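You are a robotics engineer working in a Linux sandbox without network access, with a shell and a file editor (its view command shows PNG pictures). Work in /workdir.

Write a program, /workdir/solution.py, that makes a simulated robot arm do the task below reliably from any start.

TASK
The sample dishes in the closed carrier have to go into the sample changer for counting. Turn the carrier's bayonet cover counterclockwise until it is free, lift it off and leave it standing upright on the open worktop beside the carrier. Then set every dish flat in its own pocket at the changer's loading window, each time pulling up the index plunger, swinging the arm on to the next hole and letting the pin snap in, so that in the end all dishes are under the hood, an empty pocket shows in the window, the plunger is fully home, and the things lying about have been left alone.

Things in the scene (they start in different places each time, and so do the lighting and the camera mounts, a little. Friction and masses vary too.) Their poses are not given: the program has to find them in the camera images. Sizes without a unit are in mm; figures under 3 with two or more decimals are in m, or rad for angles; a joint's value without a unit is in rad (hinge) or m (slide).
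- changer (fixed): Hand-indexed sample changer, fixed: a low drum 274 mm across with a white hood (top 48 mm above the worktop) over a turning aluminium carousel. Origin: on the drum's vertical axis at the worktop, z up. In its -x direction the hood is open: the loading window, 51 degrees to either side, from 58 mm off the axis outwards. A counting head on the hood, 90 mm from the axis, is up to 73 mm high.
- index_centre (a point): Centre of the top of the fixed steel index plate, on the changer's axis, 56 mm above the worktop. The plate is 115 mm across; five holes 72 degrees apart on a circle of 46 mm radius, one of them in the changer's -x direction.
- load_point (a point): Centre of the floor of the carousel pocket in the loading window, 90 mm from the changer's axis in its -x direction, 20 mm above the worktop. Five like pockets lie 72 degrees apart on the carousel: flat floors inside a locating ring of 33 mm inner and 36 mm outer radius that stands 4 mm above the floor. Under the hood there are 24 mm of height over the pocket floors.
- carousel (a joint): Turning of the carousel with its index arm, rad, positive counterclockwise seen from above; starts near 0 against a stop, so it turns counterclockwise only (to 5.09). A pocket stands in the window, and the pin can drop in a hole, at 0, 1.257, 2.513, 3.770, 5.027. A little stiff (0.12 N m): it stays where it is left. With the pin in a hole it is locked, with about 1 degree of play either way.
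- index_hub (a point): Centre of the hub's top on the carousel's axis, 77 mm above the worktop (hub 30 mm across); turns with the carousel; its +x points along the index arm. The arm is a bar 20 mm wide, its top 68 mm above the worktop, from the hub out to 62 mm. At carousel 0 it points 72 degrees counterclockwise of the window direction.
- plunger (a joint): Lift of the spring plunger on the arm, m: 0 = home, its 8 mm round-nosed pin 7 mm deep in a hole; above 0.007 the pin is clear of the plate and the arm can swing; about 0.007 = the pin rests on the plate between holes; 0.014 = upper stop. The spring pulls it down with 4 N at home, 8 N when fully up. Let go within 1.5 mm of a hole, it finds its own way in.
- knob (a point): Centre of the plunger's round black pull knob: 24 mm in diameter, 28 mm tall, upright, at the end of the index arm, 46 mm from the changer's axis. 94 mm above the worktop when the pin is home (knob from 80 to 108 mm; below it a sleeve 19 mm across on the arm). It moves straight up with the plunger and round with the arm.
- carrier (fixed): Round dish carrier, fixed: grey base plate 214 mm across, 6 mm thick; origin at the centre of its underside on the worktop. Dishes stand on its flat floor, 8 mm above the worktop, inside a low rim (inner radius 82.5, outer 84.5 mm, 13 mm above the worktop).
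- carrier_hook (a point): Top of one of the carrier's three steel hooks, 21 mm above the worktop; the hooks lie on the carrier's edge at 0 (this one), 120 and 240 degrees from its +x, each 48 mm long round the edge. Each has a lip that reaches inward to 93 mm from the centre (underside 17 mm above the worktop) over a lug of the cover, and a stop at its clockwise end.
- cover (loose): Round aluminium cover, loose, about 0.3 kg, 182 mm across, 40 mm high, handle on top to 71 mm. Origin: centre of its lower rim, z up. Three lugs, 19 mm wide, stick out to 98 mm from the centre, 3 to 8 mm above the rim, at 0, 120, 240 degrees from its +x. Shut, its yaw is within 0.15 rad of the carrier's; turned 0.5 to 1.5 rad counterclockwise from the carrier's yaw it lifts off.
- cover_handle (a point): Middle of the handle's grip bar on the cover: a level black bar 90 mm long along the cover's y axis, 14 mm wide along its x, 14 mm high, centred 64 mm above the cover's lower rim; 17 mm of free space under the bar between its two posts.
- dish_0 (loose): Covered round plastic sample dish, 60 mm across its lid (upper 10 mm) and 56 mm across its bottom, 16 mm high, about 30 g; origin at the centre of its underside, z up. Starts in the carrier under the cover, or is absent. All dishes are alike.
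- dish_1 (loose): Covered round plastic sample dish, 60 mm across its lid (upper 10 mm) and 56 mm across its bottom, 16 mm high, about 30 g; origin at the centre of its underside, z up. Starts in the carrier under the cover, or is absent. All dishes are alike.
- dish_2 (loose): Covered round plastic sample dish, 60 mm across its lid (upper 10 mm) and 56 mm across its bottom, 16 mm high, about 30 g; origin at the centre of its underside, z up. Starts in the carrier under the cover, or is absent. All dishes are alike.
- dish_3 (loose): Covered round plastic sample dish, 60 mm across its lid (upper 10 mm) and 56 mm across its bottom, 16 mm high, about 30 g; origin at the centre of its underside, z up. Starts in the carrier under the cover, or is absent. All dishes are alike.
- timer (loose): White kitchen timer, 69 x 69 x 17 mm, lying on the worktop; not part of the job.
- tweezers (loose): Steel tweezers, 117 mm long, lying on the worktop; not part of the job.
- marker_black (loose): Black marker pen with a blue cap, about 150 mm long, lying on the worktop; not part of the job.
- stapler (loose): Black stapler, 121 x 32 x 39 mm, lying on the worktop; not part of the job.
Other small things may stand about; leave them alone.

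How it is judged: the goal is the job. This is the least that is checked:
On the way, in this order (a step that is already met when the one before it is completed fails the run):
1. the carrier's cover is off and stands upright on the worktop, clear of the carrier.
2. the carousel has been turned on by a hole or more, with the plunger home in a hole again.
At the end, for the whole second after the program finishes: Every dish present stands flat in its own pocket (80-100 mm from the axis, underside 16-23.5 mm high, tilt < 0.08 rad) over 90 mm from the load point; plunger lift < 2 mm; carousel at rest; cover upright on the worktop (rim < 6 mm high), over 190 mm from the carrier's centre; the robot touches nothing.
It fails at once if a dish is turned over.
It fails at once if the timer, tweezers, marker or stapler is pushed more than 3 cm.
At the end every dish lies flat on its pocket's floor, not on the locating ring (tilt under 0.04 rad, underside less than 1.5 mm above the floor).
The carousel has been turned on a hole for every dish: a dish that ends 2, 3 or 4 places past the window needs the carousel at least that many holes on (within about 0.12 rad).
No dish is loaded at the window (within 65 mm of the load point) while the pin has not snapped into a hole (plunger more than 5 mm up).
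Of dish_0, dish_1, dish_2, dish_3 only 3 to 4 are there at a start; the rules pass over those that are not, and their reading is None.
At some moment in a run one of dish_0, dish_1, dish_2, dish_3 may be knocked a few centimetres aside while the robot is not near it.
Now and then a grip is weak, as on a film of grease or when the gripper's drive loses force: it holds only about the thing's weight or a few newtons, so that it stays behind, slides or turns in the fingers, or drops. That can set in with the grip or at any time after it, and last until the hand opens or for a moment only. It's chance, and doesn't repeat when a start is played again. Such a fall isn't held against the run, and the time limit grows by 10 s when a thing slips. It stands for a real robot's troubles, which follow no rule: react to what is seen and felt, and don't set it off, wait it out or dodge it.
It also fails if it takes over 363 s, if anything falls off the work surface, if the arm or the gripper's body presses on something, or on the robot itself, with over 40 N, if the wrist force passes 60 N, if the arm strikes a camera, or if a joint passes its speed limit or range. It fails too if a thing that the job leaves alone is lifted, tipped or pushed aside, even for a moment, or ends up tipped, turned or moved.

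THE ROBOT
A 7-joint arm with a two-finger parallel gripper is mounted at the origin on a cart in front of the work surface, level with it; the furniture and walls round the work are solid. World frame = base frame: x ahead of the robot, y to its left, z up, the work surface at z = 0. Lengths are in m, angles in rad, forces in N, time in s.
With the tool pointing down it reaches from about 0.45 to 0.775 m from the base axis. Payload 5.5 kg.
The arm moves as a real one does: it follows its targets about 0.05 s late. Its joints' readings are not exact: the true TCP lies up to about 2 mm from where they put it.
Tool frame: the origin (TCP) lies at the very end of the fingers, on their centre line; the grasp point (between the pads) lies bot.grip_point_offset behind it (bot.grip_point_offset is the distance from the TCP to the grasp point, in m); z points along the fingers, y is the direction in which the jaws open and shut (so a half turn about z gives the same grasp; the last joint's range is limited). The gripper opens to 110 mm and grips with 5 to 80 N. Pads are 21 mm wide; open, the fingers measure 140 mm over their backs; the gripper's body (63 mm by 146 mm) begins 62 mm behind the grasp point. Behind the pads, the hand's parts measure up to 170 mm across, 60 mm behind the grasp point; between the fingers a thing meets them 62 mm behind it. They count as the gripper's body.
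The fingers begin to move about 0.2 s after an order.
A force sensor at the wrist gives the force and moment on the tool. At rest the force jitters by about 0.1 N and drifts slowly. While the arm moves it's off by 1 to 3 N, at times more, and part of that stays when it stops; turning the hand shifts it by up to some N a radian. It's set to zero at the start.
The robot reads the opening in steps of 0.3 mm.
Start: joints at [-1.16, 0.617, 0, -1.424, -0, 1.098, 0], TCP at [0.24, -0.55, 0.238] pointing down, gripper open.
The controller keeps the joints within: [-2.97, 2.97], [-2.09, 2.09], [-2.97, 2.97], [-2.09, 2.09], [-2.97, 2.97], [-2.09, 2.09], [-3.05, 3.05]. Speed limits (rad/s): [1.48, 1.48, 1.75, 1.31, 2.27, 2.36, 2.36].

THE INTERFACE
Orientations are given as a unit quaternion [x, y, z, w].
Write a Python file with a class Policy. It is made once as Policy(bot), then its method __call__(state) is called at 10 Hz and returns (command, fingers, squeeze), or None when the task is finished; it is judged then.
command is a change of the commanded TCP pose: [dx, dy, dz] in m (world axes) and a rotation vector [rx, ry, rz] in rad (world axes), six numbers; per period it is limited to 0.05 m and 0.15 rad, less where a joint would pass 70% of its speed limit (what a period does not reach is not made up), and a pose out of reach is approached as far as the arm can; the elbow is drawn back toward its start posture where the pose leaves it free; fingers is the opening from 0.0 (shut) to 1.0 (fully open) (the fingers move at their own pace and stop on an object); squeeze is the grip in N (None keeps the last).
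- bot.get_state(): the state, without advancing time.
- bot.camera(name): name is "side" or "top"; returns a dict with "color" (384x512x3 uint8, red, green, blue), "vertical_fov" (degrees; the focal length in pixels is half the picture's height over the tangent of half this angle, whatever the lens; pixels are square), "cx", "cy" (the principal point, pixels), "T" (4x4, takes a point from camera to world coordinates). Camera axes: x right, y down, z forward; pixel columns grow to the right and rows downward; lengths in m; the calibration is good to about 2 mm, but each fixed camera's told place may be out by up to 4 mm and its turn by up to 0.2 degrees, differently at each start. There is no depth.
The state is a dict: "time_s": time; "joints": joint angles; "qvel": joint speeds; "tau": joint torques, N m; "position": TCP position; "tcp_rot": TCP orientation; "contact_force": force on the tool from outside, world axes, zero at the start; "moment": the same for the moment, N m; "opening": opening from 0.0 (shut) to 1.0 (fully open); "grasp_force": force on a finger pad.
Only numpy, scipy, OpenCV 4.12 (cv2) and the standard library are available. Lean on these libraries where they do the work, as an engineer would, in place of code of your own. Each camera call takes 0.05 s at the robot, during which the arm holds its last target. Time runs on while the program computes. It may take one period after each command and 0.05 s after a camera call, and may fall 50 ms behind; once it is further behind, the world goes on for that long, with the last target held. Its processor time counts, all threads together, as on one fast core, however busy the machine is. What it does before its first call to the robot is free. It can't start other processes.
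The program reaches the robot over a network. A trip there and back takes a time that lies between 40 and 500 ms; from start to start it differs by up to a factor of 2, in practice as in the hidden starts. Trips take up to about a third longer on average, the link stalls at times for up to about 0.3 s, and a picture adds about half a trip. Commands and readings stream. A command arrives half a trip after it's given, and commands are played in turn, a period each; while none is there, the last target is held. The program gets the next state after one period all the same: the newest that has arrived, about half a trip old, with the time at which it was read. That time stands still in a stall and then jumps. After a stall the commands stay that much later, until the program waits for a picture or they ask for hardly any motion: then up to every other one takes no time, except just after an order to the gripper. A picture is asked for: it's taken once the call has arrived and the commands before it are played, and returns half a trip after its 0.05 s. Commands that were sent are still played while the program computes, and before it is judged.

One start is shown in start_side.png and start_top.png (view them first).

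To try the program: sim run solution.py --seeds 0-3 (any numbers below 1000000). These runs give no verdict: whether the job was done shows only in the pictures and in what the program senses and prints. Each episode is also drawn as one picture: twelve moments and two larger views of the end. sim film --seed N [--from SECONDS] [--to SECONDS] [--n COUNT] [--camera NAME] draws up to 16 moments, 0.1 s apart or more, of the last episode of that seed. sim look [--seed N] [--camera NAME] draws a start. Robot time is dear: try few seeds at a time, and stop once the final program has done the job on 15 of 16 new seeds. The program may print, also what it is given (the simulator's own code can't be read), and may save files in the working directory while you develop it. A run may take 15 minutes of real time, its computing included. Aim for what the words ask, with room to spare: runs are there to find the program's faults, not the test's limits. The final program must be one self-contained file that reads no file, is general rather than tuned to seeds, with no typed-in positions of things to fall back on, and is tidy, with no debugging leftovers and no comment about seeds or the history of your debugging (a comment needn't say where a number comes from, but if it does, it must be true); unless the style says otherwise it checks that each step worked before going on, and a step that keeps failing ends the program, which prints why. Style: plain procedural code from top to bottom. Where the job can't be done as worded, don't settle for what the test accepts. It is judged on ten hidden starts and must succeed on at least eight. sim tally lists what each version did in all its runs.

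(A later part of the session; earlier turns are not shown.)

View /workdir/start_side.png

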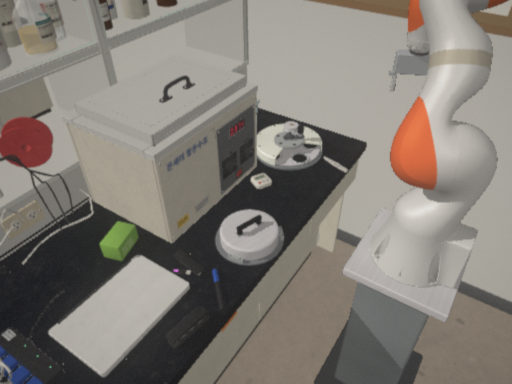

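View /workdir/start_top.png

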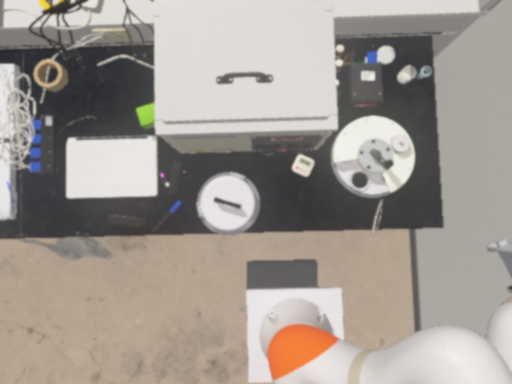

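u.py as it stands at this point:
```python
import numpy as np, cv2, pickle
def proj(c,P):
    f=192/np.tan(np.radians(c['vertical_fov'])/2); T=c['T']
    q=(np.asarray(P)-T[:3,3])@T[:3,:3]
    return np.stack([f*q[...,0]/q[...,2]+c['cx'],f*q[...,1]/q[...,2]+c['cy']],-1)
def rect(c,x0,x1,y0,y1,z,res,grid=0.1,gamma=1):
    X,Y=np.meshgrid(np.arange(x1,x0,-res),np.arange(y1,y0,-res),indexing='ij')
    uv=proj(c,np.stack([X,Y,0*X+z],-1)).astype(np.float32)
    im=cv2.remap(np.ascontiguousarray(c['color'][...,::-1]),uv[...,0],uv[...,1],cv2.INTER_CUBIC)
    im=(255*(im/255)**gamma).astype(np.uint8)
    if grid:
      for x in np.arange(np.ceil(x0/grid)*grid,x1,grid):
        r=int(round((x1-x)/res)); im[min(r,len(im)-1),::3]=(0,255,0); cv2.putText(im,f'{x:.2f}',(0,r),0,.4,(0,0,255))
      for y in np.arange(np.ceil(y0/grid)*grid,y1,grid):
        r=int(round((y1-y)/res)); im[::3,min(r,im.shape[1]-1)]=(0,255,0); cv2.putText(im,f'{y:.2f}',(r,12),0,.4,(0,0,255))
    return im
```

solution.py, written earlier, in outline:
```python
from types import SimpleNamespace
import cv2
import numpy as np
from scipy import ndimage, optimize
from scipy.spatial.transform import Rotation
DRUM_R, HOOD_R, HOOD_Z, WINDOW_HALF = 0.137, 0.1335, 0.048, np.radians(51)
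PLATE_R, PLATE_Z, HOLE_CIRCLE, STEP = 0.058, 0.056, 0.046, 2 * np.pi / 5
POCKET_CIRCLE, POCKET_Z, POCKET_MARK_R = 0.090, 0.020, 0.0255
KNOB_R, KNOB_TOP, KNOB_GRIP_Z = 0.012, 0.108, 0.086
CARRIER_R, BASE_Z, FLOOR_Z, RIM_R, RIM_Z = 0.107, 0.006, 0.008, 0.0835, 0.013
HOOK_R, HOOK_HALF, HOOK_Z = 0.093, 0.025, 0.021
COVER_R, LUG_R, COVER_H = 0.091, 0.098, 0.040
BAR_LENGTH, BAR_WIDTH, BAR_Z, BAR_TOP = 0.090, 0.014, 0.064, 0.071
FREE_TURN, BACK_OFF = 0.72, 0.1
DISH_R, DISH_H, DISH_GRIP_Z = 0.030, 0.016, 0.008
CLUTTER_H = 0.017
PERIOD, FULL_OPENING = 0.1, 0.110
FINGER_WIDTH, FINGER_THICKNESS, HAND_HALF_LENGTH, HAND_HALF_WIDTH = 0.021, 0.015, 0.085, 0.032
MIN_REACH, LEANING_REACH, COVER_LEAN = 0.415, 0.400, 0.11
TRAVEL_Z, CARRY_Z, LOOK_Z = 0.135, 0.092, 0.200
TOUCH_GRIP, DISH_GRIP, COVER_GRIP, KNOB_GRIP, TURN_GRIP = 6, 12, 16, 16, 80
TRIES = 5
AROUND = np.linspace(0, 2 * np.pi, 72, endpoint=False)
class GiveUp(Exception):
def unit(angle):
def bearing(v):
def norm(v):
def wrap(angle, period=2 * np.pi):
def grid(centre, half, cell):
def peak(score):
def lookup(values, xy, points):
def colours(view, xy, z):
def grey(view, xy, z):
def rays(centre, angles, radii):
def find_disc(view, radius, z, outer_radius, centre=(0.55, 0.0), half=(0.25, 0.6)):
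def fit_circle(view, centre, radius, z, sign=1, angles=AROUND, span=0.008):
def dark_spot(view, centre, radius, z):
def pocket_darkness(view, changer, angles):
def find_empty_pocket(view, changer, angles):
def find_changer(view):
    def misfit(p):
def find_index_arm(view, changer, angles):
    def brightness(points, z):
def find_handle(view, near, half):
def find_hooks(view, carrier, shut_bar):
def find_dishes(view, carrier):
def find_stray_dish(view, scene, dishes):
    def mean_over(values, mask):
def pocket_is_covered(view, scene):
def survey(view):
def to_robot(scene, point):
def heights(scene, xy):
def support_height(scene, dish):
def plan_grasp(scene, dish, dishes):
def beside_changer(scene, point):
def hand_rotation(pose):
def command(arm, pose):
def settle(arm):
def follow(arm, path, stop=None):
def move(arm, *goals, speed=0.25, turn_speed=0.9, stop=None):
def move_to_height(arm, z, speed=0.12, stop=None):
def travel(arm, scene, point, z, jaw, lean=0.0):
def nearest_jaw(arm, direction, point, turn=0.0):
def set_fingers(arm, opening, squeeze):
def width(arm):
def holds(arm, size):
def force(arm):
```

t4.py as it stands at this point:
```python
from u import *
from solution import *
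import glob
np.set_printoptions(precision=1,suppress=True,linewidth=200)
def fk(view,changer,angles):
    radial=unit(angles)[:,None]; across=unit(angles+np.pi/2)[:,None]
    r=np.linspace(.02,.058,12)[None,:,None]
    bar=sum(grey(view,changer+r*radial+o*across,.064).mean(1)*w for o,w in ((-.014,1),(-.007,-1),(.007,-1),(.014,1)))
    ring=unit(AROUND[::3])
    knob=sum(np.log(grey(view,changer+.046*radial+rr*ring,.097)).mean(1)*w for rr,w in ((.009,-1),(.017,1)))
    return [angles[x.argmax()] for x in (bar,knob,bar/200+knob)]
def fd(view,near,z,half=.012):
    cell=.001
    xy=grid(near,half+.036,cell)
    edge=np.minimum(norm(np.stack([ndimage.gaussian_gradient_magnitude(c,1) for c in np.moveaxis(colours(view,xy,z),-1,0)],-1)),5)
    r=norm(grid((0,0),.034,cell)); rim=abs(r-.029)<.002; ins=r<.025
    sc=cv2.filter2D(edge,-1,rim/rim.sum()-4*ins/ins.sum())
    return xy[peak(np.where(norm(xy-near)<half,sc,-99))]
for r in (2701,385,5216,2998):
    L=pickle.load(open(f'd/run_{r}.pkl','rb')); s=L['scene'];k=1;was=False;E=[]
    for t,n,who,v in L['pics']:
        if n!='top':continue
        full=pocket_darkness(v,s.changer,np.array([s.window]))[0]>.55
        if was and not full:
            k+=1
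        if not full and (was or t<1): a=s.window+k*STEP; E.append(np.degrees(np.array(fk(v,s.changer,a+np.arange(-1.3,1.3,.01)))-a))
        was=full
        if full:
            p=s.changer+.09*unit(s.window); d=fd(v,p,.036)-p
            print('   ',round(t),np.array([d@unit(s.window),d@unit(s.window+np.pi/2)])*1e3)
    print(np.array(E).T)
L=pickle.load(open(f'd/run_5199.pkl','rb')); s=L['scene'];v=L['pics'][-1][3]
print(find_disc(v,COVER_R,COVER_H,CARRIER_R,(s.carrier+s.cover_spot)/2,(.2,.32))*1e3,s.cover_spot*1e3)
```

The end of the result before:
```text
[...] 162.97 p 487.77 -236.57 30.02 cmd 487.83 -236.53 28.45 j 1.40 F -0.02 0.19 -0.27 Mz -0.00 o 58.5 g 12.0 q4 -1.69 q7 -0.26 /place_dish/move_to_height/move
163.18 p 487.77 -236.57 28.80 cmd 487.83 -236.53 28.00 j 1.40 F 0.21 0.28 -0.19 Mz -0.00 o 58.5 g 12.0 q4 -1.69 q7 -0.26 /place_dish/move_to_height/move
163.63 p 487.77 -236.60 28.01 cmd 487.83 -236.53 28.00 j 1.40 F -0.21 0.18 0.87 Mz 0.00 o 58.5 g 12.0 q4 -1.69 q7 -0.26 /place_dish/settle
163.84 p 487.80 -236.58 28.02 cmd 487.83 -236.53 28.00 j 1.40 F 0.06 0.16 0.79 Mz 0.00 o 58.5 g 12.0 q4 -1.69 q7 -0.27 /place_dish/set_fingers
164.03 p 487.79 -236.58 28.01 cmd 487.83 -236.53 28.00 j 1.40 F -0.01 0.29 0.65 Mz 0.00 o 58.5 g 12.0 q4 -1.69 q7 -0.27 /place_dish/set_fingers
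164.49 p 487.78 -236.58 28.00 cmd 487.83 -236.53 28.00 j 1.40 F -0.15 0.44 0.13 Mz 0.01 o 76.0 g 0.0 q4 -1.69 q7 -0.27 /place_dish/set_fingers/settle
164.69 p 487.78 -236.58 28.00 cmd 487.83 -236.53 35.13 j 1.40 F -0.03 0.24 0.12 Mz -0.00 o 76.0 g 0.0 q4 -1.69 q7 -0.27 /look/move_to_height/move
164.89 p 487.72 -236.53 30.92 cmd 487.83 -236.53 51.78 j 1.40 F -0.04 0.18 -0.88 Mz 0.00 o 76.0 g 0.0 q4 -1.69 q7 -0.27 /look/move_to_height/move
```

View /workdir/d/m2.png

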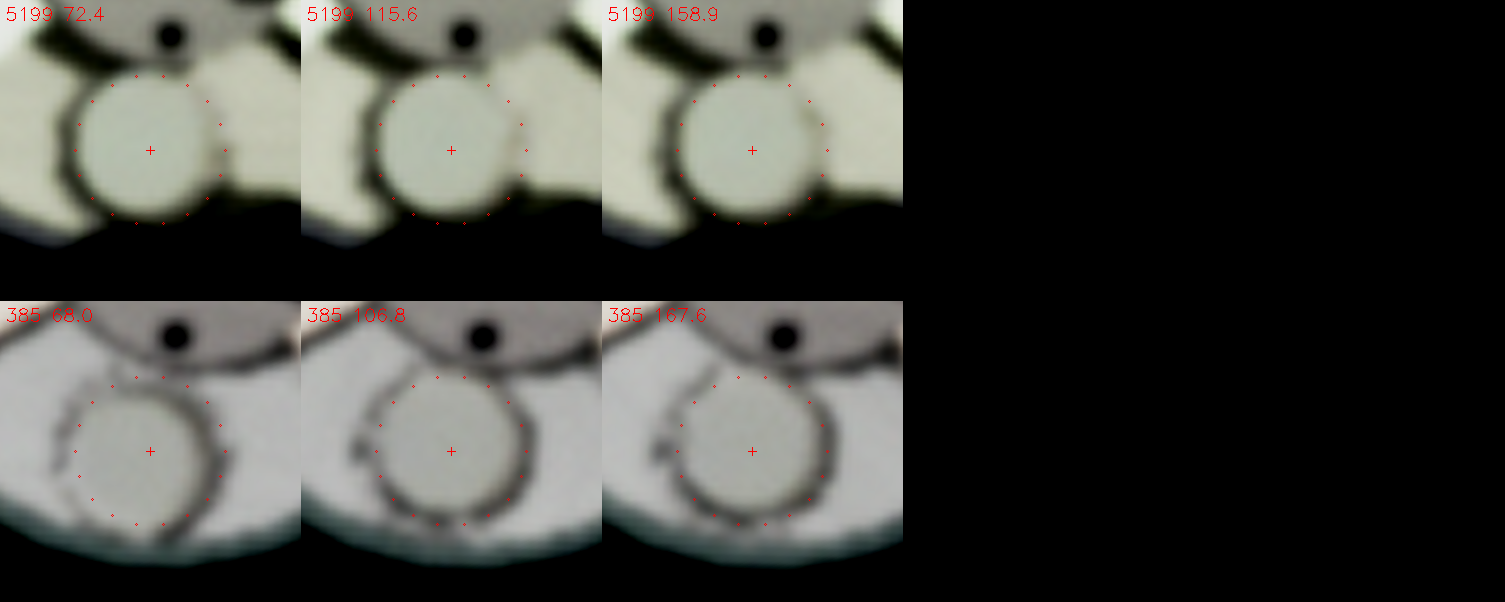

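```bash
cd /workdir; awk '$1>51 && $1<65.5 && NR%2' d/run_385.txt | cut -c1-190| sed 's/  */ /g; s/load_dishes//'; python3 - <<'E'
from u import *
from solution import *
L=pickle.load(open('d/run_385.pkl','rb')); s=L['scene'];T=[]
for t,n,who,v in L['pics']:
    if n=='top' and t>40: print(round(t),(np.array(find_dishes(v,s.carrier))*1e3).round(1).tolist())
L=pickle.load(open('d/run_5199.pkl','rb')); s=L['scene']
cv2.imwrite('d/m.png',rect([v for t,n,w,v in L['pics'] if n=='top' and t>70][0],.3,.75,-.5,.4,.02,.001,grid=0))
E
```

View /workdir/d/m.png

```text
 51.02 p 402.01 186.64 17.08 cmd 402.08 186.70 16.33 j 1.99 F -0.28 0.31 0.13 Mz -0.00 o 84.0 g 0.0 q4 -1.99 q7 0.11 /pick_dish/feel_down/move_to_height/move
 51.23 p 402.02 186.63 16.54 cmd 402.08 186.70 16.06 j 1.99 F -0.18 0.52 0.00 Mz -0.01 o 84.0 g 0.0 q4 -1.99 q7 0.11 /pick_dish/feel_down/move_to_height/move
 51.42 p 402.01 186.64 16.16 cmd 402.08 186.70 16.00 j 1.99 F 0.02 0.36 0.08 Mz -0.00 o 84.0 g 0.0 q4 -1.99 q7 0.11 /pick_dish/set_fingers
 51.62 p 402.02 186.64 16.01 cmd 402.08 186.70 16.00 j 1.99 F -0.17 0.31 0.04 Mz 0.00 o 84.0 g 0.0 q4 -1.99 q7 0.10 /pick_dish/set_fingers
 51.83 p 402.01 186.63 16.01 cmd 402.08 186.70 16.00 j 1.99 F 0.00 0.48 -0.05 Mz 0.00 o 72.4 g 0.0 q4 -1.99 q7 0.10 /pick_dish/set_fingers/settle
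 52.28 p 402.01 186.64 16.00 cmd 402.08 186.70 17.52 j 1.99 F -0.07 0.52 -0.05 Mz -0.00 o 58.5 g 12.0 q4 -1.99 q7 0.10 /pick_dish/move_to_height/move
 52.48 p 401.98 186.58 16.31 cmd 402.08 186.70 25.12 j 1.99 F -0.31 0.49 -0.94 Mz 0.00 o 58.5 g 12.0 q4 -1.99 q7 0.10 /pick_dish/move_to_height/move
 52.69 p 401.96 186.61 21.79 cmd 402.08 186.70 38.80 j 1.99 F -0.57 0.08 -0.65 Mz -0.00 o 58.5 g 12.0 q4 -1.99 q7 0.09 /pick_dish/move_to_height/move
 52.88 p 401.96 186.60 32.04 cmd 402.08 186.70 54.00 j 1.99 F -0.58 0.07 -0.99 Mz 0.00 o 58.5 g 12.0 q4 -1.99 q7 0.09 /pick_dish/move_to_height/move
 53.08 p 402.02 186.63 47.23 cmd 402.08 186.70 69.20 j 1.99 F 0.60 0.18 -1.02 Mz 0.00 o 58.5 g 12.0 q4 -2.00 q7 0.08 /pick_dish/move_to_height/move
 53.28 p 402.02 186.63 62.43 cmd 402.08 186.70 82.88 j 1.99 F -0.77 0.05 -0.43 Mz -0.00 o 58.5 g 12.0 q4 -2.00 q7 0.07 /pick_dish/move_to_height/move
 53.48 p 402.04 186.63 77.41 cmd 402.08 186.70 90.48 j 1.99 F -0.18 0.24 -0.25 Mz -0.01 o 58.5 g 12.0 q4 -2.00 q7 0.07 /pick_dish/move_to_height/move
 53.68 p 402.06 186.64 87.75 cmd 403.06 182.08 92.00 j 1.98 F 0.08 0.51 0.13 Mz -0.00 o 58.5 g 12.0 q4 -2.00 q7 0.07 /place_dish/travel/move
 53.89 p 402.29 185.72 92.02 cmd 407.97 158.95 92.00 j 1.95 F 0.02 1.84 -0.43 Mz 0.00 o 58.5 g 12.0 q4 -2.00 q7 0.07 /place_dish/travel/move
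 54.09 p 405.54 170.16 92.00 cmd 416.81 117.33 92.00 j 1.89 F -0.57 1.42 -0.71 Mz -0.01 o 58.5 g 12.0 q4 -2.01 q7 0.05 /place_dish/travel/move
 54.28 p 412.46 137.86 92.00 cmd 426.63 71.07 92.00 j 1.83 F -0.94 1.17 -1.32 Mz -0.00 o 58.5 g 12.0 q4 -2.02 q7 0.01 /place_dish/travel/move
 54.48 p 422.29 91.62 92.01 cmd 436.45 24.82 92.00 j 1.76 F -0.08 0.42 -1.41 Mz -0.00 o 58.5 g 12.0 q4 -2.03 q7 -0.05 /place_dish/travel/move
 54.69 p 432.52 43.47 92.01 cmd 446.27 -21.43 92.00 j 1.69 F 1.37 0.19 -0.52 Mz 0.00 o 58.5 g 12.0 q4 -2.02 q7 -0.11 /place_dish/travel/move
 54.88 p 441.93 -0.86 92.01 cmd 456.09 -67.68 92.00 j 1.63 F -0.30 1.30 -0.08 Mz 0.00 o 58.5 g 12.0 q4 -2.00 q7 -0.16 /place_dish/travel/move
 55.08 p 451.75 -47.11 92.00 cmd 465.91 -113.93 92.00 j 1.56 F -0.55 -0.79 -1.17 Mz -0.00 o 58.5 g 12.0 q4 -1.97 q7 -0.21 /place_dish/travel/move
 55.28 p 461.57 -93.36 92.01 cmd 475.73 -160.18 92.00 j 1.50 F -0.87 0.25 -0.05 Mz -0.00 o 58.5 g 12.0 q4 -1.92 q7 -0.25 /place_dish/travel/move
 55.48 p 471.35 -139.60 91.95 cmd 479.82 -201.79 92.00 j 1.45 F 0.69 1.26 -1.38 Mz 0.00 o 58.5 g 12.0 q4 -1.86 q7 -0.28 /place_dish/travel/move
 55.69 p 478.97 -185.66 92.01 cmd 479.05 -227.97 92.00 j 1.43 F -0.10 0.01 -1.32 Mz -0.00 o 58.5 g 12.0 q4 -1.79 q7 -0.31 /place_dish/travel/move
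 55.88 p 479.74 -218.43 91.99 cmd 476.27 -237.19 92.00 j 1.43 F -0.62 -1.08 0.22 Mz 0.01 o 58.5 g 12.0 q4 -1.75 q7 -0.34 /place_dish/travel/move
 56.09 p 476.93 -234.89 91.98 cmd 476.27 -237.19 89.60 j 1.43 F -0.05 -0.67 -0.25 Mz 0.00 o 58.5 g 12.0 q4 -1.73 q7 -0.36 /place_dish/move_to_height/move
 56.28 p 476.19 -237.35 91.01 cmd 476.27 -237.19 84.00 j 1.43 F -0.20 0.41 -0.44 Mz 0.00 o 58.5 g 12.0 q4 -1.73 q7 -0.37 /place_dish/move_to_height/move
 56.48 p 476.23 -237.28 86.85 cmd 476.27 -237.19 76.00 j 1.43 F 0.17 0.57 -0.31 Mz 0.01 o 58.5 g 12.0 q4 -1.73 q7 -0.36 /place_dish/move_to_height/move
 56.69 p 476.23 -237.27 79.25 cmd 476.27 -237.19 68.00 j 1.43 F -0.17 0.30 -0.59 Mz 0.01 o 58.5 g 12.0 q4 -1.73 q7 -0.36 /place_dish/move_to_height/move
 56.88 p 476.20 -237.26 71.56 cmd 476.27 -237.19 60.00 j 1.43 F 0.37 0.64 -1.02 Mz 0.01 o 58.5 g 12.0 q4 -1.73 q7 -0.36 /place_dish/move_to_height/move
 57.08 p 476.20 -237.28 63.57 cmd 476.27 -237.19 52.80 j 1.43 F 0.18 0.27 0.16 Mz -0.00 o 58.5 g 12.0 q4 -1.73 q7 -0.36 /place_dish/move_to_height/move
 57.28 p 476.19 -237.25 55.67 cmd 476.27 -237.19 48.80 j 1.43 F -0.01 -0.32 -0.74 Mz -0.00 o 58.5 g 12.0 q4 -1.73 q7 -0.35 /place_dish/move_to_height/move
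 57.48 p 476.18 -237.25 50.23 cmd 478.25 -237.48 48.00 j 1.43 F 0.03 0.45 -0.55 Mz 0.01 o 58.5 g 12.0 q4 -1.73 q7 -0.35 /place_dish
 57.93 p 478.19 -237.55 48.01 cmd 478.25 -237.48 48.00 j 1.43 F -0.05 0.32 -0.33 Mz 0.00 o 58.5 g 12.0 q4 -1.72 q7 -0.35 /place_dish/settle
 58.13 p 478.19 -237.54 48.01 cmd 479.74 -237.69 48.00 j 1.43 F -0.07 0.47 -0.18 Mz 0.01 o 58.5 g 12.0 q4 -1.72 q7 -0.35 /place_dish/settle
 58.58 p 479.68 -237.75 47.99 cmd 481.22 -237.90 48.00 j 1.43 F -0.06 0.39 -0.40 Mz 0.00 o 58.5 g 12.0 q4 -1.72 q7 -0.35 /place_dish
 59.04 p 481.16 -237.97 48.00 cmd 481.22 -237.90 48.00 j 1.43 F -0.16 0.18 -0.32 Mz 0.00 o 58.5 g 12.0 q4 -1.71 q7 -0.34 /place_dish/settle
 59.24 p 481.16 -237.96 48.00 cmd 482.71 -238.11 48.00 j 1.43 F -0.10 0.29 -0.34 Mz 0.00 o 58.5 g 12.0 q4 -1.71 q7 -0.34 /place_dish/settle
 59.69 p 482.62 -238.20 47.99 cmd 484.19 -238.32 48.00 j 1.43 F -0.04 0.11 -0.41 Mz -0.00 o 58.5 g 12.0 q4 -1.71 q7 -0.34 /place_dish
 60.13 p 484.11 -238.38 47.97 cmd 484.19 -238.32 48.00 j 1.43 F -0.24 0.31 -0.42 Mz 0.01 o 58.5 g 12.0 q4 -1.70 q7 -0.34 /place_dish/settle
 60.34 p 484.12 -238.38 48.00 cmd 485.68 -238.53 48.00 j 1.43 F -0.19 0.29 -0.48 Mz 0.01 o 58.5 g 12.0 q4 -1.70 q7 -0.33 /place_dish/settle
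 60.79 p 485.60 -238.63 48.00 cmd 487.16 -238.74 48.00 j 1.43 F -0.07 0.27 -0.56 Mz 0.00 o 58.5 g 12.0 q4 -1.70 q7 -0.33 /place_dish
 61.24 p 486.93 -238.79 47.95 cmd 487.16 -238.74 48.00 j 1.43 F -1.90 0.05 -0.31 Mz -0.01 o 58.5 g 12.0 q4 -1.69 q7 -0.33 /place_dish/settle
 61.44 p 486.93 -238.80 47.96 cmd 485.88 -238.56 48.00 j 1.43 F -1.83 -0.02 -0.40 Mz -0.02 o 58.5 g 12.0 q4 -1.69 q7 -0.33 /place_dish/shift_to/move
 61.64 p 486.34 -238.70 48.00 cmd 484.60 -238.37 48.00 j 1.43 F 0.09 0.01 -0.63 Mz -0.00 o 58.5 g 12.0 q4 -1.70 q7 -0.33 /place_dish/shift_to/move
 61.84 p 485.06 -238.53 48.00 cmd 483.96 -238.28 47.51 j 1.43 F -0.02 0.30 -0.35 Mz 0.00 o 58.5 g 12.0 q4 -1.70 q7 -0.33 /place_dish/move_to_height/move
 62.04 p 483.91 -238.36 47.90 cmd 483.96 -238.28 45.09 j 1.43 F -0.04 0.28 -0.50 Mz -0.00 o 58.5 g 12.0 q4 -1.70 q7 -0.33 /place_dish/move_to_height/move
 62.24 p 483.91 -238.36 46.36 cmd 483.96 -238.28 40.71 j 1.43 F 0.18 0.34 -0.33 Mz -0.00 o 58.5 g 12.0 q4 -1.70 q7 -0.33 /place_dish/move_to_height/move
 62.44 p 483.91 -238.37 42.87 cmd 483.96 -238.28 35.86 j 1.43 F -0.08 0.29 -0.37 Mz 0.00 o 58.5 g 12.0 q4 -1.70 q7 -0.33 /place_dish/move_to_height/move
 62.64 p 483.89 -238.36 38.02 cmd 483.96 -238.28 32.46 j 1.43 F -0.27 0.59 -0.60 Mz 0.00 o 58.5 g 12.0 q4 -1.70 q7 -0.33 /place_dish/move_to_height/move
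 62.84 p 483.88 -238.35 33.76 cmd 483.96 -238.28 31.00 j 1.43 F 0.28 0.28 -0.42 Mz 0.00 o 58.5 g 12.0 q4 -1.70 q7 -0.33 /place_dish/move_to_height/move
 63.04 p 483.89 -238.34 31.44 cmd 483.96 -238.28 30.55 j 1.43 F 0.20 0.62 -0.35 Mz 0.00 o 58.5 g 12.0 q4 -1.70 q7 -0.33 /place_dish/move_to_height/move
 63.24 p 483.90 -238.35 30.81 cmd 483.96 -238.28 29.50 j 1.43 F 0.01 0.29 -0.26 Mz 0.01 o 58.5 g 12.0 q4 -1.70 q7 -0.33 /place_dish/move_to_height/move
 63.44 p 483.89 -238.36 30.03 cmd 483.96 -238.28 28.45 j 1.43 F -0.04 0.10 -0.18 Mz 0.00 o 58.5 g 12.0 q4 -1.70 q7 -0.32 /place_dish/move_to_height/move
 63.64 p 483.89 -238.36 28.85 cmd 483.96 -238.28 28.00 j 1.43 F 0.29 0.11 -0.33 Mz -0.01 o 58.5 g 12.0 q4 -1.70 q7 -0.32 /place_dish/move_to_height/move
 64.09 p 483.89 -238.36 28.00 cmd 483.96 -238.28 28.00 j 1.43 F 0.05 0.25 -0.41 Mz -0.00 o 58.5 g 12.0 q4 -1.70 q7 -0.32 /place_dish/settle
 64.29 p 483.89 -238.36 28.00 cmd 483.96 -238.28 28.00 j 1.43 F -0.13 0.24 -0.27 Mz 0.01 o 58.5 g 12.0 q4 -1.70 q7 -0.32 /place_dish/set_fingers
 64.49 p 483.90 -238.35 27.99 cmd 483.96 -238.28 28.00 j 1.43 F -0.08 0.29 -0.43 Mz 0.01 o 58.5 g 12.0 q4 -1.70 q7 -0.32 /place_dish/set_fingers
 64.95 p 483.91 -238.35 28.01 cmd 483.96 -238.28 28.00 j 1.43 F -0.02 0.12 0.00 Mz 0.01 o 76.0 g 0.0 q4 -1.70 q7 -0.32 /place_dish/set_fingers/settle
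 65.14 p 483.92 -238.36 28.02 cmd 483.96 -238.28 35.13 j 1.43 F -0.02 0.17 0.15 Mz 0.00 o 76.0 g 0.0 q4 -1.70 q7 -0.32 /look/move_to_height/move
 65.34 p 483.84 -238.32 30.93 cmd 483.96 -238.28 51.78 j 1.43 F -0.70 0.20 -0.93 Mz 0.01 o 76.0 g 0.0 q4 -1.70 q7 -0.32 /look/move_to_height/move
42 [[406.1, 188.7], [447.5, 245.8], [505.4, 201.1]]
68 [[447.4, 245.7], [505.5, 201.0]]
80 [[447.4, 245.8], [505.4, 201.0]]
107 [[447.4, 245.9]]
122 [[447.5, 245.9]]
139 [[448.3, 245.8]]
168 []
181 []
```

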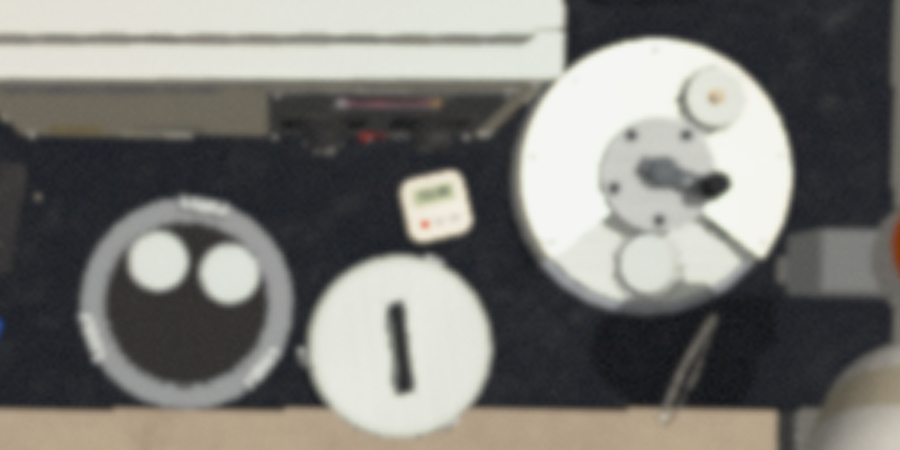

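```bash
cd /workdir; sim film --seed 2 --from 68 --to 68.1 --n 1 --camera top; sim film --seed 2 --from 106.8 --to 106.9 --n 1 --camera top; sim film --seed 2 --from 68 --to 68.1 --n 1 --camera side;sim film --seed 2 --from 106.8 --to 106.9 --n 1 --camera side; sim film --seed 2 --n 1 --camera x; python3 -c "
import cv2,glob,os
for f in sorted(glob.glob('pics/*'),key=os.path.getmtime)[-4:]: print(f,cv2.imread(f).shape)"
```

```text
picture: /workdir/pics/part_0_2.png
picture: /workdir/pics/part_1_2.png
picture: /workdir/pics/part_2_2.png
picture: /workdir/pics/part_3_2.png
pics/part_0_2.png (450, 1200, 3)
pics/part_1_2.png (450, 1200, 3)
pics/part_2_2.png (450, 1200, 3)
pics/part_3_2.png (450, 1200, 3)
refused: cameras: side, top
```

```bash
cd /workdir; python3 - <<'E'
import cv2,numpy as np
r=lambda i,y,x:cv2.resize(cv2.imread(f'pics/part_{i}_2.png')[y:y+70,x:x+80],None,fx=9,fy=9,interpolation=cv2.INTER_CUBIC)
cv2.imwrite('d/m.png',np.vstack([np.hstack([r(0,175,390),r(1,175,390)]),np.hstack([r(2,140,290),r(3,140,290)])]))
E
```

View /workdir/d/m.png

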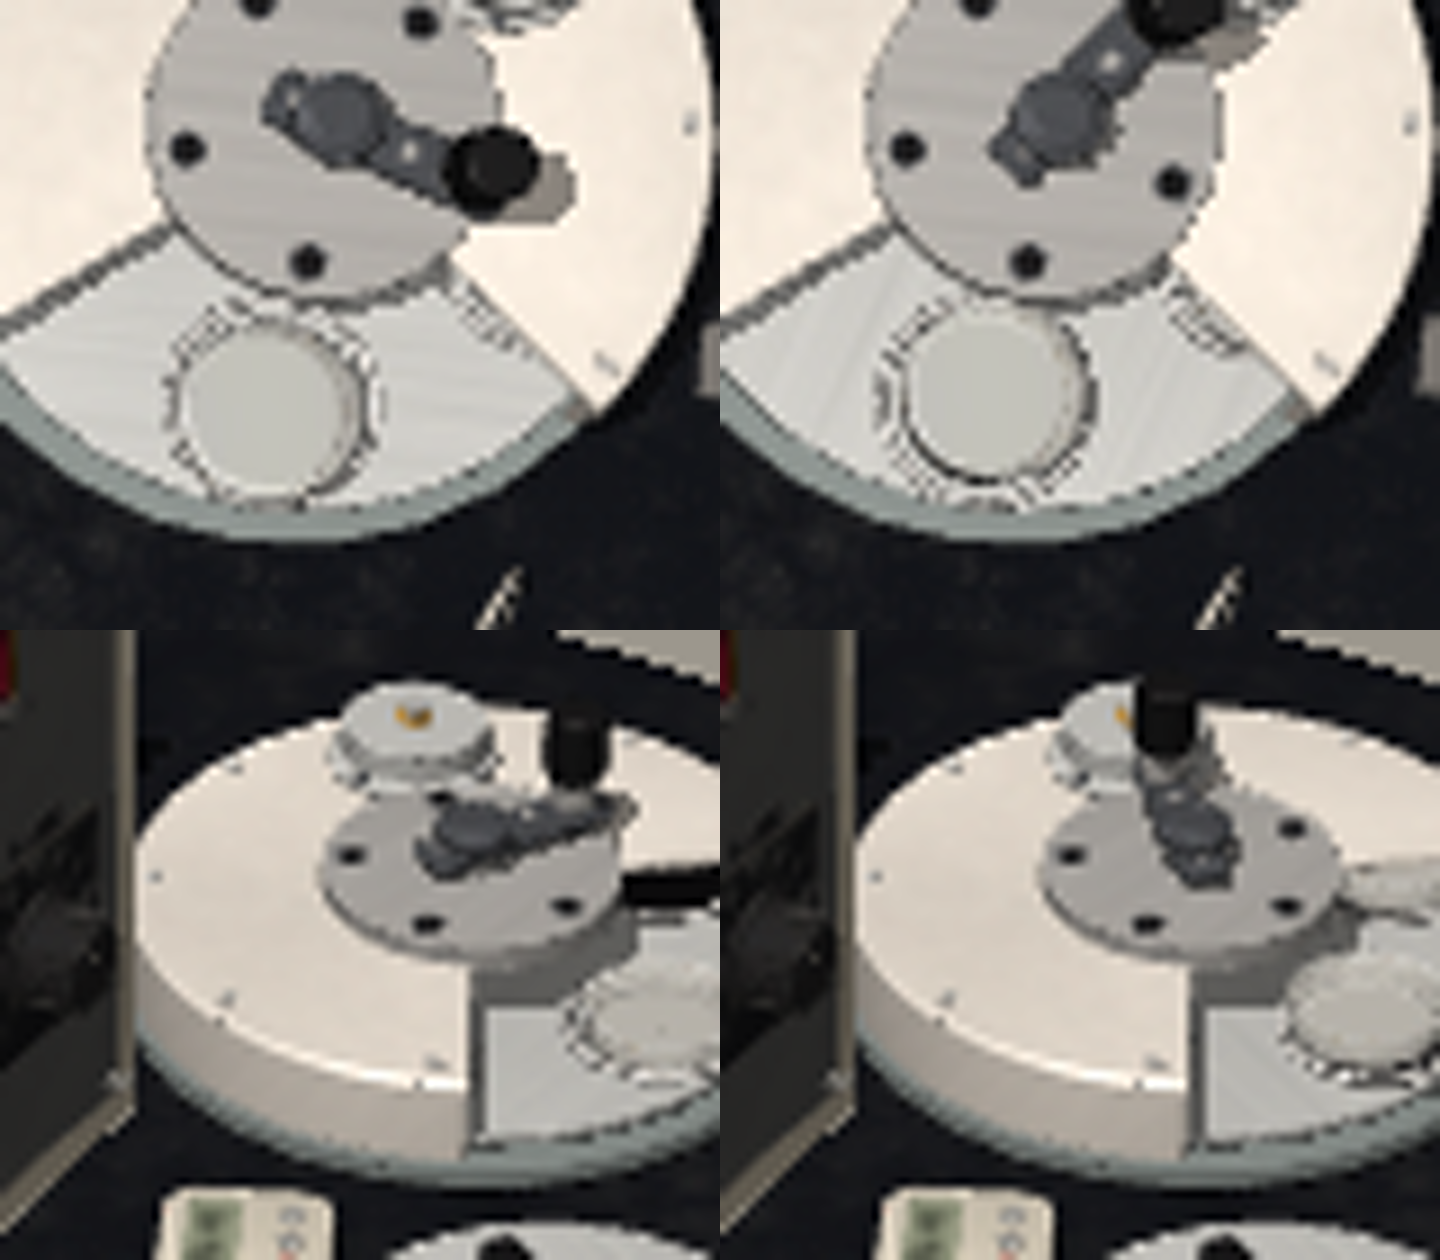

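```bash
cd /workdir; cat > ex5.py <<'E'
import sys
sys.path.insert(0,'/workdir')
import solution as S
from solution import *
def place(arm,scene):
    axis=scene.changer+scene.changer_error; angle=scene.window; o=unit(angle); t=unit(angle+np.pi/2)
    point=axis+.095*o
    yield from travel(arm,scene,point,arm.pose[2],nearest_jaw(arm,angle+np.pi/2,point))
    r=.092
    for z,tt in ((.048,0),(.048,.0025),(.048,.005),(.048,-.0025),(.048,-.005),(.052,0),(.044,0),(.040,0),(.035,0),(.048,0)):
        yield from move(arm,np.r_[axis+r*o+tt*t,z,arm.pose[3:]],speed=.05)
        out=[];n=0
        while r>.074:
            r-=.001
            yield from command(arm,np.r_[axis+r*o+tt*t,arm.pose[2:]]); yield from settle(arm)
            d=deflection(arm)@o
            if d>.00012: out.append('%.1f(%.1fN)'%(1e3*((arm.state['position'][:2]-axis)@o),force(arm)[:2]@o))
            if d>.0005: break
        print(z,tt,out,round(width(arm)*1e3,1))
        r+=.005
        yield from move(arm,np.r_[axis+r*o+tt*t,arm.pose[2:]])
    raise GiveUp('x')
S.place_dish=place
Policy=S.Policy
E
sim run ex5.py --seeds 2
```

```text
seed 2: ran (125.87 s)
  peaks (forces smoothed over 0.04 s; joint_speed as a share of its limit): {'wrist_N': 16.28, 'joint_speed': 0.5}
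  printed:
    the cover did not turn with the hand
    the cover is 214 mm from its spot
    cover set down, 1 mm from its spot
    0.048 0 ['79.5(5.3N)'] 58.5
    0.048 0.0025 ['79.6(6.6N)'] 58.5
    0.048 0.005 ['80.2(1.6N)', '79.8(7.8N)'] 58.5
    0.048 -0.0025 ['80.1(1.1N)', '79.7(6.6N)'] 58.5
    0.048 -0.005 ['80.2(1.7N)', '79.8(8.3N)'] 58.5
    0.052 0 ['79.5(4.7N)', '79.1(10.9N)'] 58.5
    0.044 0 ['79.5(4.3N)', '79.0(10.3N)'] 58.5
    0.04 0 ['79.3(2.6N)', '78.7(6.5N)'] 58.5
    0.035 0 [] 58.5
    0.048 0 ['78.2(1.5N)', '77.2(1.6N)', '76.3(1.8N)', '75.2(1.7N)', '74.3(1.7N)'] 58.5
    stopped: x
seed 2 drawn, picture: /workdir/pics/film_25_2.png
1 run
```

```bash
cd /workdir; for r in 385 5199; do grep -E "place_dish(/settle)?$" d/run_$r.txt | awk '{if($7!=p)print l; p=$7; l=$1" "$3" "$4" "$5" cmd "$7" "$8" F "$13" "$14" "$15" o "$19}' ; echo; done; sim film --seed 1 --from 72 --to 159 --n 3 --camera top;  python3 - <<'E'
import cv2,numpy as np,glob,os
f=sorted(glob.glob('pics/*'),key=os.path.getmtime)[-1];a=cv2.imread(f);print(a.shape)
r=lambda y,x:cv2.resize(a[y:y+70,x:x+70],None,fx=8,fy=8,interpolation=cv2.INTER_CUBIC)
cv2.imwrite('d/m.png',np.hstack([r(175,400),r(175,1000),r(625,400)]))
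E
```

View /workdir/d/m.png

```text

57.93 478.19 -237.55 48.01 cmd 478.25 -237.48 F -0.05 0.32 -0.33 o 58.5
58.49 479.67 -237.76 48.00 cmd 479.74 -237.69 F -0.17 0.20 -0.29 o 58.5
59.04 481.16 -237.97 48.00 cmd 481.22 -237.90 F -0.16 0.18 -0.32 o 58.5
59.59 482.64 -238.18 48.00 cmd 482.71 -238.11 F -0.11 0.22 -0.41 o 58.5
60.13 484.11 -238.38 47.97 cmd 484.19 -238.32 F -0.24 0.31 -0.42 o 58.5
60.69 485.61 -238.60 48.00 cmd 485.68 -238.53 F -0.08 0.34 -0.49 o 58.5
61.24 486.93 -238.79 47.95 cmd 487.16 -238.74 F -1.90 0.05 -0.31 o 58.5
64.09 483.89 -238.36 28.00 cmd 483.96 -238.28 F 0.05 0.25 -0.41 o 58.5
96.72 478.47 -234.78 47.98 cmd 478.51 -234.74 F -0.22 0.34 -0.28 o 58.5
97.26 479.95 -235.04 47.99 cmd 479.99 -234.99 F -0.27 0.23 -0.47 o 58.5
97.81 481.43 -235.28 47.99 cmd 481.47 -235.24 F -0.09 0.21 -0.25 o 58.5
98.36 482.91 -235.54 47.99 cmd 482.94 -235.49 F -0.14 0.25 -0.30 o 58.5
98.90 484.38 -235.79 47.98 cmd 484.42 -235.75 F -0.12 0.20 -0.33 o 58.5
99.45 485.86 -236.05 47.99 cmd 485.90 -236.00 F -0.24 0.20 -0.26 o 58.5
100.01 486.94 -236.21 47.87 cmd 487.38 -236.25 F -4.40 0.78 -0.19 o 58.5
102.87 483.96 -235.74 28.02 cmd 483.99 -235.67 F -0.31 0.21 0.86 o 58.5
155.80 478.33 -234.98 47.99 cmd 478.38 -234.93 F -0.10 0.17 -0.30 o 58.5
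156.36 479.81 -235.23 47.99 cmd 479.86 -235.18 F -0.15 0.34 -0.35 o 58.5
156.91 481.29 -235.46 47.99 cmd 481.34 -235.43 F -0.19 0.31 -0.21 o 58.5
157.47 482.76 -235.71 47.98 cmd 482.82 -235.68 F -0.11 0.31 -0.35 o 58.5
158.02 484.25 -235.96 47.99 cmd 484.30 -235.93 F -0.26 0.25 -0.40 o 58.5
158.56 485.73 -236.21 47.99 cmd 485.78 -236.18 F -0.19 0.20 -0.38 o 58.5
159.11 487.21 -236.45 47.98 cmd 487.26 -236.43 F 0.05 0.26 -0.40 o 58.5
159.68 488.69 -236.70 47.98 cmd 488.74 -236.68 F -0.17 0.15 -0.22 o 58.5
160.23 490.14 -236.94 47.98 cmd 490.22 -236.93 F -0.44 0.29 -0.23 o 58.5
160.78 490.81 -237.05 47.75 cmd 491.70 -237.18 F -8.49 1.48 -0.06 o 58.5


61.46 483.44 -249.72 47.99 cmd 483.45 -249.72 F 0.33 0.74 -0.19 o 58.5
62.15 484.93 -249.74 47.98 cmd 484.95 -249.76 F 0.19 0.73 -0.31 o 58.5
62.86 486.44 -249.78 47.98 cmd 486.45 -249.80 F 0.13 0.85 -0.05 o 58.5
63.55 487.95 -249.80 47.98 cmd 487.95 -249.83 F 0.30 0.69 -0.32 o 58.5
64.25 489.45 -249.85 47.99 cmd 489.45 -249.87 F 0.46 0.77 -0.36 o 58.5
64.95 490.66 -249.88 47.90 cmd 490.95 -249.91 F -2.58 0.52 -0.13 o 58.5
67.96 487.66 -249.87 28.04 cmd 487.66 -249.83 F -0.19 0.63 2.18 o 58.5
103.26 483.25 -253.02 47.99 cmd 483.26 -253.02 F 0.42 0.79 0.01 o 58.5
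103.96 484.76 -253.00 48.00 cmd 484.76 -253.01 F 0.34 0.75 -0.20 o 58.5
104.66 486.27 -253.00 48.00 cmd 486.26 -253.00 F 0.35 0.88 -0.25 o 58.5
105.37 487.74 -252.99 47.99 cmd 487.76 -252.99 F 0.29 0.70 -0.14 o 58.5
106.06 489.25 -252.97 47.98 cmd 489.26 -252.98 F 0.38 0.88 -0.14 o 58.5
106.76 490.74 -252.97 47.99 cmd 490.76 -252.97 F 0.23 0.84 -0.08 o 58.5
107.44 492.25 -252.93 47.98 cmd 492.26 -252.96 F 0.26 0.86 -0.14 o 58.5
108.14 493.06 -252.94 47.82 cmd 493.76 -252.94 F -7.23 0.32 0.92 o 58.5
111.14 490.06 -252.98 27.99 cmd 490.07 -252.97 F 0.51 0.71 0.10 o 58.5
148.45 483.44 -252.45 47.99 cmd 483.44 -252.48 F 0.23 0.91 0.04 o 58.2
149.14 484.92 -252.46 47.98 cmd 484.94 -252.47 F 0.25 0.79 -0.18 o 58.2
149.83 486.42 -252.46 47.98 cmd 486.44 -252.47 F 0.02 0.84 -0.14 o 58.2
150.54 487.93 -252.45 47.98 cmd 487.94 -252.46 F 0.28 0.93 0.09 o 58.2
151.25 489.26 -252.48 47.94 cmd 489.44 -252.46 F -1.61 0.59 -0.06 o 58.2

picture: /workdir/pics/part_4_1.png
(900, 1200, 3)
```

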